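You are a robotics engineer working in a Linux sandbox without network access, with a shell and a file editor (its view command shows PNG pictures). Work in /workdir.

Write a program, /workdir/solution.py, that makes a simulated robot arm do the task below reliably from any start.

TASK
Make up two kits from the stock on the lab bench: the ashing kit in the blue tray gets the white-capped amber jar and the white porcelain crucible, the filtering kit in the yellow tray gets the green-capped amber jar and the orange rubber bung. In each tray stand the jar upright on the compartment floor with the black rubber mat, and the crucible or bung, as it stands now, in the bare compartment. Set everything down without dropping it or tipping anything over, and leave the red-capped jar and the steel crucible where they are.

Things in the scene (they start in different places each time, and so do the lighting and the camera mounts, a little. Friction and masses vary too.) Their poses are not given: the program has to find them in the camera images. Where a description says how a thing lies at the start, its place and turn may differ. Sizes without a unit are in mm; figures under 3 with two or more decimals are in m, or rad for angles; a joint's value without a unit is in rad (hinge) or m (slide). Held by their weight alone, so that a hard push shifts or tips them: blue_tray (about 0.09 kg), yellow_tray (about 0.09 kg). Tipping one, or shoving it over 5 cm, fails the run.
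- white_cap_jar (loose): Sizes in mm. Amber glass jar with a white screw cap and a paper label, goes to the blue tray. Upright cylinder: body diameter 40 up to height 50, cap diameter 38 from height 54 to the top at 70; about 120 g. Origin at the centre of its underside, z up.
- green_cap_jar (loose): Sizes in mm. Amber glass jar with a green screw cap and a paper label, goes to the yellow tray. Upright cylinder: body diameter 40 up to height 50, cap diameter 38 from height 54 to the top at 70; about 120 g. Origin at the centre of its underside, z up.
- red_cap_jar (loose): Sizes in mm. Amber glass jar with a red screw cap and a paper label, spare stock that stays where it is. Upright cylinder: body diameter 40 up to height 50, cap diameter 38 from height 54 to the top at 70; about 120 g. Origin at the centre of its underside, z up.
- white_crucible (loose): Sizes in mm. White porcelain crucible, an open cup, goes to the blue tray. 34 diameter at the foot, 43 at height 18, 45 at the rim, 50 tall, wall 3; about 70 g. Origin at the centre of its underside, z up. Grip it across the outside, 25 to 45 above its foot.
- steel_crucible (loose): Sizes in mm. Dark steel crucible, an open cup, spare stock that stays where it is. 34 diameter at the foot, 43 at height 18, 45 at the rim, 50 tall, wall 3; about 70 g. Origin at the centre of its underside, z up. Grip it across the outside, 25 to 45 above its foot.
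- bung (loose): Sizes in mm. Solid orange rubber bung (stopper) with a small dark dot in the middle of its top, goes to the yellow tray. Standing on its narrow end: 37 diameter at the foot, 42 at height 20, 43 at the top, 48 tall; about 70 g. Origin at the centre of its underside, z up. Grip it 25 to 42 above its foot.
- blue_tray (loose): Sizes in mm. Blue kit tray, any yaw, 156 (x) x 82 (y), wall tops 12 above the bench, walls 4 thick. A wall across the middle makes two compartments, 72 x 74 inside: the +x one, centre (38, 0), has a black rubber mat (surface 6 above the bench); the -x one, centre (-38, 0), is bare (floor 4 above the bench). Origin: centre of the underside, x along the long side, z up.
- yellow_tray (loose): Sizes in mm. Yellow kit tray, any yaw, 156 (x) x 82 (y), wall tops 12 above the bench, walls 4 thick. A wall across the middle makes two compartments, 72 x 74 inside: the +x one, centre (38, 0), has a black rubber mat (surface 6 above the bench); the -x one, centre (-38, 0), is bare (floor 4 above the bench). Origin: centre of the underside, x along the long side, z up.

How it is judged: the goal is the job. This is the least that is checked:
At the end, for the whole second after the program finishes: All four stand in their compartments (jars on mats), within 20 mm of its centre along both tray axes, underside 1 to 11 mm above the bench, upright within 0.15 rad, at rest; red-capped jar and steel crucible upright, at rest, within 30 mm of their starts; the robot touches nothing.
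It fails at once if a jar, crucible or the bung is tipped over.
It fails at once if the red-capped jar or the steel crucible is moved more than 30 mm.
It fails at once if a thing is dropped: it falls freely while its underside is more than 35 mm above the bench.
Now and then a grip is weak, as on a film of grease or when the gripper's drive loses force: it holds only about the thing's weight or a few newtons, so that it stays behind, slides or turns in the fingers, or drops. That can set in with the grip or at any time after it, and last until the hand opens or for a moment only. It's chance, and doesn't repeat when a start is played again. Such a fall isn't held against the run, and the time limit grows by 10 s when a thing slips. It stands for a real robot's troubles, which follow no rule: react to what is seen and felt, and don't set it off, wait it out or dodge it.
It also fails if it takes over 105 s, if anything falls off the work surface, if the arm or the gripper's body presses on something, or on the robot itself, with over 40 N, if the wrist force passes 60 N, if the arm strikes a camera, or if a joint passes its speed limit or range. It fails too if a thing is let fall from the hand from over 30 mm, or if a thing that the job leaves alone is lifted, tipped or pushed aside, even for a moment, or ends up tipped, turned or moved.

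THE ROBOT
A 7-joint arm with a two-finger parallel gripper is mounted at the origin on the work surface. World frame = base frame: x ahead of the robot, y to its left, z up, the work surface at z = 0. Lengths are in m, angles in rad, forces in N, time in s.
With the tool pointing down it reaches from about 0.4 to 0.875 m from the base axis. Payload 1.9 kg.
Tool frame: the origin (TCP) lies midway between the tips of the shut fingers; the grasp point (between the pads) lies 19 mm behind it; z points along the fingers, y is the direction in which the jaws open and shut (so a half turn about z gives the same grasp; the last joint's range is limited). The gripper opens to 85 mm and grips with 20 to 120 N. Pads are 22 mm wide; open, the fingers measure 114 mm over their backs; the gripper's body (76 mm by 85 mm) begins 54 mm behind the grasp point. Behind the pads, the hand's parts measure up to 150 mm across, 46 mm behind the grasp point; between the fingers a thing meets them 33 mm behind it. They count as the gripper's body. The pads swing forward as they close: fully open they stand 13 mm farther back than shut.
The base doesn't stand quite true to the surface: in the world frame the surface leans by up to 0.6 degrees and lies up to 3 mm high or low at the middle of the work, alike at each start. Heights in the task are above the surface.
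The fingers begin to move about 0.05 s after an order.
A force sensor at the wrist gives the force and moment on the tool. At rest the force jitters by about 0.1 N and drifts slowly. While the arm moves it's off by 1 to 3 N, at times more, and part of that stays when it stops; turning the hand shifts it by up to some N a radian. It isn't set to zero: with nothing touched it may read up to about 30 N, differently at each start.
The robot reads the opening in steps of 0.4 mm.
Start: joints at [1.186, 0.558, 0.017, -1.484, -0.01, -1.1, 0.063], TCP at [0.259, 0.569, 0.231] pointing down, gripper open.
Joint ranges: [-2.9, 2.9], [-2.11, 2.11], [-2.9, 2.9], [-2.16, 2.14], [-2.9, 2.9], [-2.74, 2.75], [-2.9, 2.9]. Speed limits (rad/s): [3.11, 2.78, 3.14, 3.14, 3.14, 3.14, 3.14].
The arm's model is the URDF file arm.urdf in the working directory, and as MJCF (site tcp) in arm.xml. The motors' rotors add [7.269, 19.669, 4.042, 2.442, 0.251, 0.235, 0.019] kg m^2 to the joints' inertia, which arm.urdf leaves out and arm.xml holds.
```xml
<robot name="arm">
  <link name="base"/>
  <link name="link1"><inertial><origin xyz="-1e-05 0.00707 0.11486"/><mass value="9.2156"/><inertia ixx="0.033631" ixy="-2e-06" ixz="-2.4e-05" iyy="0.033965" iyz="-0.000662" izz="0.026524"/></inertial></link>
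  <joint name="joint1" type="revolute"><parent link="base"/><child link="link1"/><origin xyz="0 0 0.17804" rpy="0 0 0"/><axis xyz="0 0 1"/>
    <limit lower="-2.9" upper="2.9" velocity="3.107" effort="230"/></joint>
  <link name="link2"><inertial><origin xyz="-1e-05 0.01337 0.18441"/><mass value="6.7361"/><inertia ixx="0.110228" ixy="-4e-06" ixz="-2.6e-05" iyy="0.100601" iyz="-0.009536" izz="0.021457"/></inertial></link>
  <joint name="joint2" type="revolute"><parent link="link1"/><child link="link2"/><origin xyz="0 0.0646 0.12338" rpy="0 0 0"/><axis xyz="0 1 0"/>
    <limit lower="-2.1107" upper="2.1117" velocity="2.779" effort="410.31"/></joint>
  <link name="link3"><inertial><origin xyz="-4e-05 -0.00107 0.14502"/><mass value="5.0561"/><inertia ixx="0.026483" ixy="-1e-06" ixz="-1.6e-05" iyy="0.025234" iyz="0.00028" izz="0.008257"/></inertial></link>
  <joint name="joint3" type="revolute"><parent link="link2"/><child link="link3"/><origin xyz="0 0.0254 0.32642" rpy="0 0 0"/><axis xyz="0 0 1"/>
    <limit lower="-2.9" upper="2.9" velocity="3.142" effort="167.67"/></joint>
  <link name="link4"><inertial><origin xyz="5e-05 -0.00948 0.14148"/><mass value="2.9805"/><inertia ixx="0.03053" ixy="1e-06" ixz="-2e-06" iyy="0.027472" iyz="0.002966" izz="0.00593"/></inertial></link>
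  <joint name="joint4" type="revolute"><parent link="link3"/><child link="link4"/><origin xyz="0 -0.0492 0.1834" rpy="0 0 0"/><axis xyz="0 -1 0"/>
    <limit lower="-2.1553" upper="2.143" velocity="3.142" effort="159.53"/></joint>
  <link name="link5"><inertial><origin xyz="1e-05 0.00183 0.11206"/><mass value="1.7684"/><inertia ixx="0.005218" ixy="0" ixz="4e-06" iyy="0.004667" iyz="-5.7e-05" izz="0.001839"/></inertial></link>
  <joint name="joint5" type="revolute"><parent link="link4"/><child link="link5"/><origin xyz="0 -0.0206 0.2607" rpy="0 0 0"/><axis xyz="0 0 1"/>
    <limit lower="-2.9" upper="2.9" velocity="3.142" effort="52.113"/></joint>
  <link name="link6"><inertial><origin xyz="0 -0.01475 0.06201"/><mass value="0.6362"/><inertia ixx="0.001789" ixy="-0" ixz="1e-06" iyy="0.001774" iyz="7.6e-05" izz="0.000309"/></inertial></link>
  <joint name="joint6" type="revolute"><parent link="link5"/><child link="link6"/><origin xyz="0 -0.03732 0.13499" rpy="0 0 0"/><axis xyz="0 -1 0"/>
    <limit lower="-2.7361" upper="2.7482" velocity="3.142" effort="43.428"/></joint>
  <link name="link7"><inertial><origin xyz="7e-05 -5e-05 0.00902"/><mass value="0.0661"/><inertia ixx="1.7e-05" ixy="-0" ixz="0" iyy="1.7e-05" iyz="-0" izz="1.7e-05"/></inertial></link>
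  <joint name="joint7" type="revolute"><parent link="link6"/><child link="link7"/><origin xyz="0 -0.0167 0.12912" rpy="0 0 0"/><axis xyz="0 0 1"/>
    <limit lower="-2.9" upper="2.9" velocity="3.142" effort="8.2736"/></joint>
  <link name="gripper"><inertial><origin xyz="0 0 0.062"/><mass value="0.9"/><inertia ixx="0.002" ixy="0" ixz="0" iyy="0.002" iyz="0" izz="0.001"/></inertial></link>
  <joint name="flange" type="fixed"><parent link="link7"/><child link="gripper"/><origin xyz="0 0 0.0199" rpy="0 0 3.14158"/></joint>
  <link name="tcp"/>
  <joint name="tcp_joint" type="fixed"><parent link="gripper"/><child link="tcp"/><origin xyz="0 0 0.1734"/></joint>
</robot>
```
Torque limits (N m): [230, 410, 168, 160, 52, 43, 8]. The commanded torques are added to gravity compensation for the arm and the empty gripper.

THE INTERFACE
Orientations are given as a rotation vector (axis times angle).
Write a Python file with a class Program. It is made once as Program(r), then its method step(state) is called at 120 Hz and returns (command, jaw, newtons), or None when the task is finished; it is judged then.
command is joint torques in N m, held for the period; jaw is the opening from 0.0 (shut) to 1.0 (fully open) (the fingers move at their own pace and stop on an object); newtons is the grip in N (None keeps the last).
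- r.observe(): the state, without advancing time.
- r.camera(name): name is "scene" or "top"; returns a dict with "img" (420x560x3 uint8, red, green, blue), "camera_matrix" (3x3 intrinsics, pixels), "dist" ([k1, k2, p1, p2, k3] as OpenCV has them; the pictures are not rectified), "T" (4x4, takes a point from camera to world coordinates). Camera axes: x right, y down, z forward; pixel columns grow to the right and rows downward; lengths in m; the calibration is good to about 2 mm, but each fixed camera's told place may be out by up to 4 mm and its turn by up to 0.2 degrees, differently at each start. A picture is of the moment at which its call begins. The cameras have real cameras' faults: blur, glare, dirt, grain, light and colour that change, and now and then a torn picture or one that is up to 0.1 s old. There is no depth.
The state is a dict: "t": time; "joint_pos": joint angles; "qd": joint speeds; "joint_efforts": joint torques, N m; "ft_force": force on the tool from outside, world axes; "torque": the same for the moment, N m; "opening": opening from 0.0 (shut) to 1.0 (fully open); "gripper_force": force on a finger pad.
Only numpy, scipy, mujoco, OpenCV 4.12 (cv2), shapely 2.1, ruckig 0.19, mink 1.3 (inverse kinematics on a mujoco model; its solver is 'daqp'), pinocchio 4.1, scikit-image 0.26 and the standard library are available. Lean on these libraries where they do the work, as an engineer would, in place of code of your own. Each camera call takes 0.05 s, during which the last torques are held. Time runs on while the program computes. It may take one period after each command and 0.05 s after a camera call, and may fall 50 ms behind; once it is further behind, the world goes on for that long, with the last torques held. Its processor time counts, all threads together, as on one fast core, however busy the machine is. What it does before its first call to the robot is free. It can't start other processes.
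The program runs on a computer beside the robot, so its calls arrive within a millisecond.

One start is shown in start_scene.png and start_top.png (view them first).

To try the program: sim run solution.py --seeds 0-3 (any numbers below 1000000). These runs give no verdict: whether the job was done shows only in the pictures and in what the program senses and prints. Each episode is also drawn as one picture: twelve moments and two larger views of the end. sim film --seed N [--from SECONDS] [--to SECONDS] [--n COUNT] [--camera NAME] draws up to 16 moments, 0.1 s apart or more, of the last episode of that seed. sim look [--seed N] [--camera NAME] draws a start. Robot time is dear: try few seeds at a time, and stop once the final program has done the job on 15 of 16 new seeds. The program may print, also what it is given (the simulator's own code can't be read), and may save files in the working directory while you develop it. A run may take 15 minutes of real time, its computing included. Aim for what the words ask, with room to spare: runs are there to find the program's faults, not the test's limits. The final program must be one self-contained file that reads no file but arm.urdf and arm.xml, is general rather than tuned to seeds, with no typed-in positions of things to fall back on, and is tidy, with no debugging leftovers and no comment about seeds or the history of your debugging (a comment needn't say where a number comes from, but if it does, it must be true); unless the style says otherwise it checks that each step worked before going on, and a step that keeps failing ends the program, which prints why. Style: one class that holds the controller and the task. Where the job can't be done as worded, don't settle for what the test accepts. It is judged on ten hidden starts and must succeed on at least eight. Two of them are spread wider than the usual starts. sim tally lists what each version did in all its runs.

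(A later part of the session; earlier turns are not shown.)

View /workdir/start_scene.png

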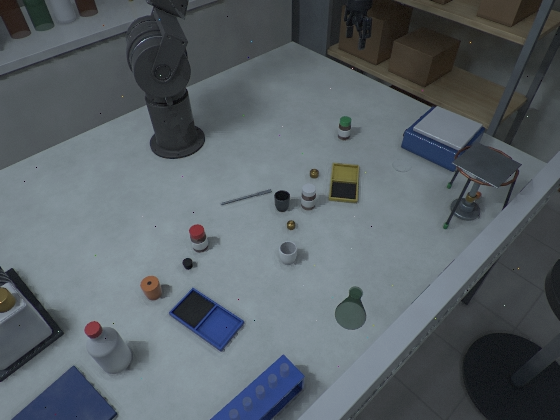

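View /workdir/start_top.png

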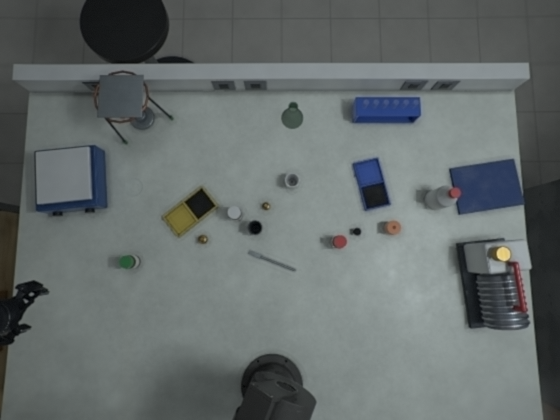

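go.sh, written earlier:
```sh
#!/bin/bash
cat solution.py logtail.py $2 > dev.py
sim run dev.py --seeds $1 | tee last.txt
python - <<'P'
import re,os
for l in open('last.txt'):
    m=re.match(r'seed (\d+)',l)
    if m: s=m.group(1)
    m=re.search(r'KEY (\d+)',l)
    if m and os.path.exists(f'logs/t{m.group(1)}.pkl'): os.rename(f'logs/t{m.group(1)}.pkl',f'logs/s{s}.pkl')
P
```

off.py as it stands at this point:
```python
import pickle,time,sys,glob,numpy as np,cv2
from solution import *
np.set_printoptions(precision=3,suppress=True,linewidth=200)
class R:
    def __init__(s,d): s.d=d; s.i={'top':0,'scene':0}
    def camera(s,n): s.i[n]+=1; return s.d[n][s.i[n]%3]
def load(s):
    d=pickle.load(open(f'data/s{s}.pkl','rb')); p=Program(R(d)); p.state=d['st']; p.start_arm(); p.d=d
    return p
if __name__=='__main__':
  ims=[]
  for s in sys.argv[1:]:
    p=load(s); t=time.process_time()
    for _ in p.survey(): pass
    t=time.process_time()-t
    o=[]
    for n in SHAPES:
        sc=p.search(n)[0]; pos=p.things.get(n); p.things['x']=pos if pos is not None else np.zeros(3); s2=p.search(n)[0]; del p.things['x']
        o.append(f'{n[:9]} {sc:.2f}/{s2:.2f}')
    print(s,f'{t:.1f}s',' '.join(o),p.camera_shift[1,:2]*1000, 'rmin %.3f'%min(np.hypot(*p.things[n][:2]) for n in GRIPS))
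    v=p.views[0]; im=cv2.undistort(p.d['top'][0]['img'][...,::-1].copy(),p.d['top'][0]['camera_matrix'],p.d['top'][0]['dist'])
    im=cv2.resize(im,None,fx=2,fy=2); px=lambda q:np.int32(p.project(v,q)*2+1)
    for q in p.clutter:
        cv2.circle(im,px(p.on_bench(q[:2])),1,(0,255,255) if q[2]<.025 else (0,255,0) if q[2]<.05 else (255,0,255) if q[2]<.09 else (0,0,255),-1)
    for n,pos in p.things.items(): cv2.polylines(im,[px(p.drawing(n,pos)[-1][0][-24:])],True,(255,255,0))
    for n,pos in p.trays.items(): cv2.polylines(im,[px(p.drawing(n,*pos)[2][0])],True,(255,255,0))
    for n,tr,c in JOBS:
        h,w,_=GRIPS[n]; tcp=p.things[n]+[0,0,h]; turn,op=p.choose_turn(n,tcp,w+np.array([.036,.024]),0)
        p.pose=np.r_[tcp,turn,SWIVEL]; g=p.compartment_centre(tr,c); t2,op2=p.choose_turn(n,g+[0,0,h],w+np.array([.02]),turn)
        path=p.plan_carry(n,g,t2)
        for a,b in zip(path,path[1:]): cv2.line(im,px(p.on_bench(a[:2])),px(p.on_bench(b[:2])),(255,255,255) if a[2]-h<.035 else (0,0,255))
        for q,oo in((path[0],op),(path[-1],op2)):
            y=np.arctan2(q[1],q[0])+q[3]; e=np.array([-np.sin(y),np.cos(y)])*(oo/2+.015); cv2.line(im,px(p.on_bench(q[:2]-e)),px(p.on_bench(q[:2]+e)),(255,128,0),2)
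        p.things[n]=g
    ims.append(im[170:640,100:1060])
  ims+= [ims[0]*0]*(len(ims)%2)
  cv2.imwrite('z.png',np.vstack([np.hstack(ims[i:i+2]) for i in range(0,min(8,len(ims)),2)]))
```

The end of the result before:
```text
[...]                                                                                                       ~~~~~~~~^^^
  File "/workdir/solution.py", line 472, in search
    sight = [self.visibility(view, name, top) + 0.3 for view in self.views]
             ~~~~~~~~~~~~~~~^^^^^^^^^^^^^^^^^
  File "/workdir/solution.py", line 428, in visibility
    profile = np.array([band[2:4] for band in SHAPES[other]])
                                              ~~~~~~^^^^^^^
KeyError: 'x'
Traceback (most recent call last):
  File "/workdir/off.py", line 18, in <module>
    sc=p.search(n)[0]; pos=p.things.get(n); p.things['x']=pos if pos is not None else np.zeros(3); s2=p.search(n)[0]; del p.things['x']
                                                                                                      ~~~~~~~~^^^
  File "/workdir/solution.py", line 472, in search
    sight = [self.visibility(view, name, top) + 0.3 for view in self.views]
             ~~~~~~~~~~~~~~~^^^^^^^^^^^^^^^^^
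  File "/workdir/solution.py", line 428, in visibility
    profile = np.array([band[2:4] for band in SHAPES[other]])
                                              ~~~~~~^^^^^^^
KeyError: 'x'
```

```bash
cd /workdir; python - <<'E'
s=open('off.py').read()
s=s.replace("p.things['x']=pos if pos is not None else np.zeros(3); s2=p.search(n)[0]; del p.things['x']","old=p.is_free; p.is_free=lambda a,xy:old(a,xy)&(np.linalg.norm(xy-pos[:2],axis=1)>.04); s2=p.search(n)[0]; del p.is_free")
s=s.replace("    print(s,f'{t:.1f}s'","    o+=['%.2f'%p.fit_tray(n,[(q[:2],y)])[0] for n,(q,y) in p.trays.items()]\n    print(s,f'{t:.1f}s'")
s=s.replace("        path=p.plan","        for tt,tu,oo in((tcp,turn,op),(g+[0,0,h],t2,op2)):\n            a,b=p.hand_gaps(np.r_[tt,tu],oo,p.obstacles(n)); room=np.hypot(a,np.maximum(b,0)).min()\n            if room<.008: print('   room',n,round(room*1000,1),oo)\n        path=p.plan").replace("a[2]-h<.035","a[2]-_<.022")
open('off.py','w').write(s)
E
cat > occ.py <<'E'
from off import *
import copy
for s in (3,15,6,11,12,0):
  p=load(s)
  for _ in p.survey(): pass
  for n in('white_crucible','white_cap_jar'):
    true=p.things[n].copy(); v=p.views[1]; u=(v['eye']-true)[:2]; b=p.on_bench(true[:2]+u/np.linalg.norm(u)*.085)
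    q=load(s)
    for f in q.d['scene']:
        f['img']=f['img'].copy(); col=np.median(f['img'][200:300,200:300].reshape(-1,3),0)
        for z0,r0,z1,r1,side,_ in SHAPES['bottle']:
            cv2.fillConvexPoly(f['img'],cv2.convexHull(np.int32(p.project(v,b+np.r_[CIRCLE*r0+[0,0,z0],CIRCLE*r1+[0,0,z1]]/1000))),(col*np.array(side or (.8+z0/600,)*3)).tolist())
    q.camera_shift=p.camera_shift
    for _ in q.take_pictures(): pass
    q.trays=p.trays; q.things={k:x for k,x in p.things.items() if k!=n and k!='white_crucible'}; q.things['bottle']=b
    sc,pos=q.search(n); print(s,n,round(sc,2),(pos-true)*1000)
E
export OMP_NUM_THREADS=1; python off.py 0 1 2 3 4 5 6 7 >a.txt & python occ.py > c.txt & python off.py 8 9 10 11 12 13 14 15 > b.txt ; wait; cat a.txt b.txt c.txt
```

```text
0 10.5s flask 0.92/0.32 bottle 0.95/0.59 steel_cru 0.89/0.41 bung 0.96/0.59 red_cap_j 0.89/0.58 green_cap 0.85/0.40 white_cap 0.81/0.44 white_cru 0.68/0.42 0.77 0.86 [-5.1  0.9] rmin 0.492
   room white_crucible 8.0 0.065
   room bung 7.0 0.063
1 10.7s flask 0.93/0.33 bottle 0.90/0.65 steel_cru 0.92/0.47 bung 0.95/0.57 red_cap_j 0.95/0.54 green_cap 0.87/0.46 white_cap 0.87/0.44 white_cru 0.83/0.50 0.90 0.91 [ 2.1 -4.2] rmin 0.438
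   room bung 7.0 0.063
2 9.9s flask 0.88/0.40 bottle 0.90/0.63 steel_cru 0.86/0.43 bung 0.96/0.61 red_cap_j 0.88/0.58 green_cap 0.87/0.38 white_cap 0.88/0.47 white_cru 0.83/0.44 0.87 0.87 [-3.3  1.5] rmin 0.509
   room bung 7.0 0.063
3 10.2s flask 0.89/0.27 bottle 0.88/0.57 steel_cru 0.90/0.46 bung 0.94/0.58 red_cap_j 0.93/0.56 green_cap 0.87/0.46 white_cap 0.82/0.49 white_cru 0.70/0.50 0.90 0.91 [-0.6  1.2] rmin 0.533
   room bung 7.0 0.063
4 9.6s flask 0.94/0.38 bottle 0.86/0.55 steel_cru 0.92/0.49 bung 0.95/0.62 red_cap_j 0.92/0.57 green_cap 0.90/0.45 white_cap 0.79/0.53 white_cru 0.77/0.53 0.92 0.89 [-1.2  2.1] rmin 0.458
   room bung 7.0 0.063
5 10.2s flask 0.90/0.32 bottle 0.88/0.60 steel_cru 0.88/0.46 bung 0.96/0.60 red_cap_j 0.94/0.57 green_cap 0.88/0.39 white_cap 0.81/0.41 white_cru 0.83/0.51 0.89 0.86 [-0.3  0.3] rmin 0.518
   room bung 7.0 0.063
6 10.2s flask 0.90/0.35 bottle 0.89/0.63 steel_cru 0.91/0.46 bung 0.96/0.64 red_cap_j 0.95/0.64 green_cap 0.91/0.37 white_cap 0.85/0.46 white_cru 0.82/0.51 0.94 0.88 [0.6 1.8] rmin 0.472
   room white_crucible 8.0 0.065
   room bung 7.0 0.063
7 11.0s flask 0.90/0.40 bottle 0.91/0.60 steel_cru 0.92/0.50 bung 0.94/0.57 red_cap_j 0.93/0.55 green_cap 0.89/0.41 white_cap 0.87/0.48 white_cru 0.78/0.58 0.91 0.91 [0.6 2.1] rmin 0.425
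   room bung 7.0 0.063
8 11.1s flask 0.92/0.31 bottle 0.86/0.51 steel_cru 0.90/0.44 bung 0.95/0.60 red_cap_j 0.94/0.55 green_cap 0.88/0.43 white_cap 0.84/0.49 white_cru 0.84/0.44 0.94 0.87 [ 3.  -1.2] rmin 0.447
   room white_crucible 8.0 0.065
   room bung 7.0 0.063
9 10.4s flask 0.90/0.23 bottle 0.87/0.68 steel_cru 0.89/0.33 bung 0.95/0.62 red_cap_j 0.93/0.63 green_cap 0.82/0.38 white_cap 0.89/0.41 white_cru 0.78/0.44 0.85 0.85 [-4.8  1.8] rmin 0.503
   room white_crucible 8.0 0.065
   room bung 7.0 0.063
10 11.1s flask 0.92/0.41 bottle 0.89/0.61 steel_cru 0.90/0.48 bung 0.94/0.61 red_cap_j 0.95/0.66 green_cap 0.87/0.38 white_cap 0.81/0.43 white_cru 0.77/0.47 0.94 0.84 [1.5 2.7] rmin 0.527
   room white_crucible 8.0 0.065
   room bung 7.0 0.063
11 9.6s flask 0.93/0.29 bottle 0.81/0.55 steel_cru 0.92/0.48 bung 0.94/0.62 red_cap_j 0.88/0.55 green_cap 0.85/0.37 white_cap 0.79/0.47 white_cru 0.84/0.47 0.94 0.87 [ 0.  -1.5] rmin 0.437
   room white_crucible 8.0 0.065
   room bung 7.0 0.063
12 9.7s flask 0.94/0.30 bottle 0.74/0.44 steel_cru 0.93/0.49 bung 0.93/0.61 red_cap_j 0.90/0.56 green_cap 0.84/0.42 white_cap 0.83/0.50 white_cru 0.72/0.44 0.92 0.89 [ 2.4 -2.7] rmin 0.460
   room white_crucible 8.0 0.065
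   room bung 7.0 0.063
13 9.6s flask 0.92/0.25 bottle 0.95/0.60 steel_cru 0.94/0.44 bung 0.95/0.61 red_cap_j 0.94/0.57 green_cap 0.80/0.39 white_cap 0.86/0.38 white_cru 0.84/0.49 0.94 0.92 [-3.  0.] rmin 0.486
   room bung 7.0 0.063
14 10.4s flask 0.92/0.20 bottle 0.91/0.59 steel_cru 0.94/0.39 bung 0.94/0.55 red_cap_j 0.94/0.60 green_cap 0.67/0.42 white_cap 0.87/0.48 white_cru 0.80/0.48 0.93 0.93 [ 0.3 -0.3] rmin 0.518
   room white_crucible 8.0 0.065
   room bung 7.0 0.063
15 10.5s flask 0.92/0.36 bottle 0.85/0.54 steel_cru 0.94/0.49 bung 0.95/0.58 red_cap_j 0.93/0.63 green_cap 0.89/0.39 white_cap 0.85/0.44 white_cru 0.73/0.53 0.93 0.93 [ 0.9 -1.2] rmin 0.428
   room bung 7.0 0.063
3 white_crucible 0.73 [-0.253 -0.543  0.001]
3 white_cap_jar 0.66 [ 0.077 -0.418  0.002]
15 white_crucible 0.77 [ 1.25  -0.765  0.01 ]
15 white_cap_jar 0.75 [ 0.512 -1.024  0.007]
6 white_crucible 0.73 [-1.668  0.417 -0.011]
6 white_cap_jar 0.81 [ 0.369 -0.738  0.005]
11 white_crucible 0.73 [-1.532 -0.383 -0.007]
11 white_cap_jar 0.59 [-0.019 -1.085  0.004]
12 white_crucible 0.78 [-0.084  0.484 -0.003]
12 white_cap_jar 0.62 [ 0.546 -0.219  0.004]
0 white_crucible 0.61 [-0.85   0.755 -0.008]
0 white_cap_jar 0.63 [ 0.405  0.609 -0.   ]
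```

```bash
cd /workdir; cat > injtail.py <<'E'
Log=Program
class Program(Log):
    n=0;win=(0,0);w=0
    def place(s,*a):
        s.n+=1; t=s.state['t']; s.w=s.opening()+.004
        s.win={1:(t,t+.85),3:(t+1.6,t+1.66),4:(t+2.0,t+2.3)}.get(s.n,(0,0))
        yield from super().place(*a)
    def step(s,st):
        o=super().step(st)
        if o and s.win[0]<st['t']<s.win[1]: o=(o[0],s.w/STROKE,o[2])
        return o
E
time ./go.sh 20-22 injtail.py; sim tally | tail -2
```

```text
seed 20: ran (53.08 s, 4.12 s of it while the program computed)
  peaks (forces smoothed over 0.04 s; joint_speed as a share of its limit): {'wrist_N': 22.1, 'joint_speed': 0.48}
  printed:
    KEY 96831167
      7.4 s  white_crucible slipped out of the fingers
     10.5 s  white_crucible stands 576 mm from its place
     26.5 s  white_crucible stands 7 mm from its place
     33.7 s  white_cap_jar slipped out of the fingers
     38.2 s  white_cap_jar stands 267 mm from its place
     45.8 s  white_cap_jar slipped out of the fingers
     51.4 s  giving up: cannot see white_cap_jar standing where it was left
seed 21: ran (37.03 s, 3.65 s of it while the program computed)
  peaks (forces smoothed over 0.04 s; joint_speed as a share of its limit): {'wrist_N': 16.3, 'joint_speed': 0.31}
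  printed:
    KEY 56458076
      6.9 s  white_crucible slipped out of the fingers
      9.9 s  white_crucible stands 196 mm from its place
     23.3 s  white_crucible stands 6 mm from its place
     29.9 s  white_cap_jar slipped out of the fingers
     35.3 s  giving up: cannot see white_cap_jar standing where it was left
seed 22: ran (88.65 s, 5.9 s of it while the program computed)
  peaks (forces smoothed over 0.04 s; joint_speed as a share of its limit): {'wrist_N': 21.23, 'joint_speed': 0.33}
  printed:
    KEY 37268067
      8.9 s  white_crucible slipped out of the fingers
     12.7 s  white_crucible stands 235 mm from its place
     26.8 s  white_crucible stands 1 mm from its place
     40.0 s  white_cap_jar stands 1 mm from its place
     46.4 s  bung slipped out of the fingers
     50.0 s  bung stands 20 mm from its place
     54.3 s  the jaws closed to 49 mm on bung
     57.8 s  bung stands 19 mm from its place
     69.8 s  bung stands 2 mm from its place
     87.0 s  green_cap_jar stands 1 mm from its place
     87.0 s  both kits are made up
seed 20 drawn, picture: /workdir/pics/film_28_20.png
seed 21 drawn, picture: /workdir/pics/film_28_21.png
seed 22 drawn, picture: /workdir/pics/film_28_22.png
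3 run
version 6, dev.py: 3 runs, on seeds 20-22; peak wrist force 22 N, highest fall 39 mm, largest shift of a thing to be left alone 0 mm
The program as it stands hasn't run.

real	4m46.051s
user	0m0.125s
sys	0m0.040s
```

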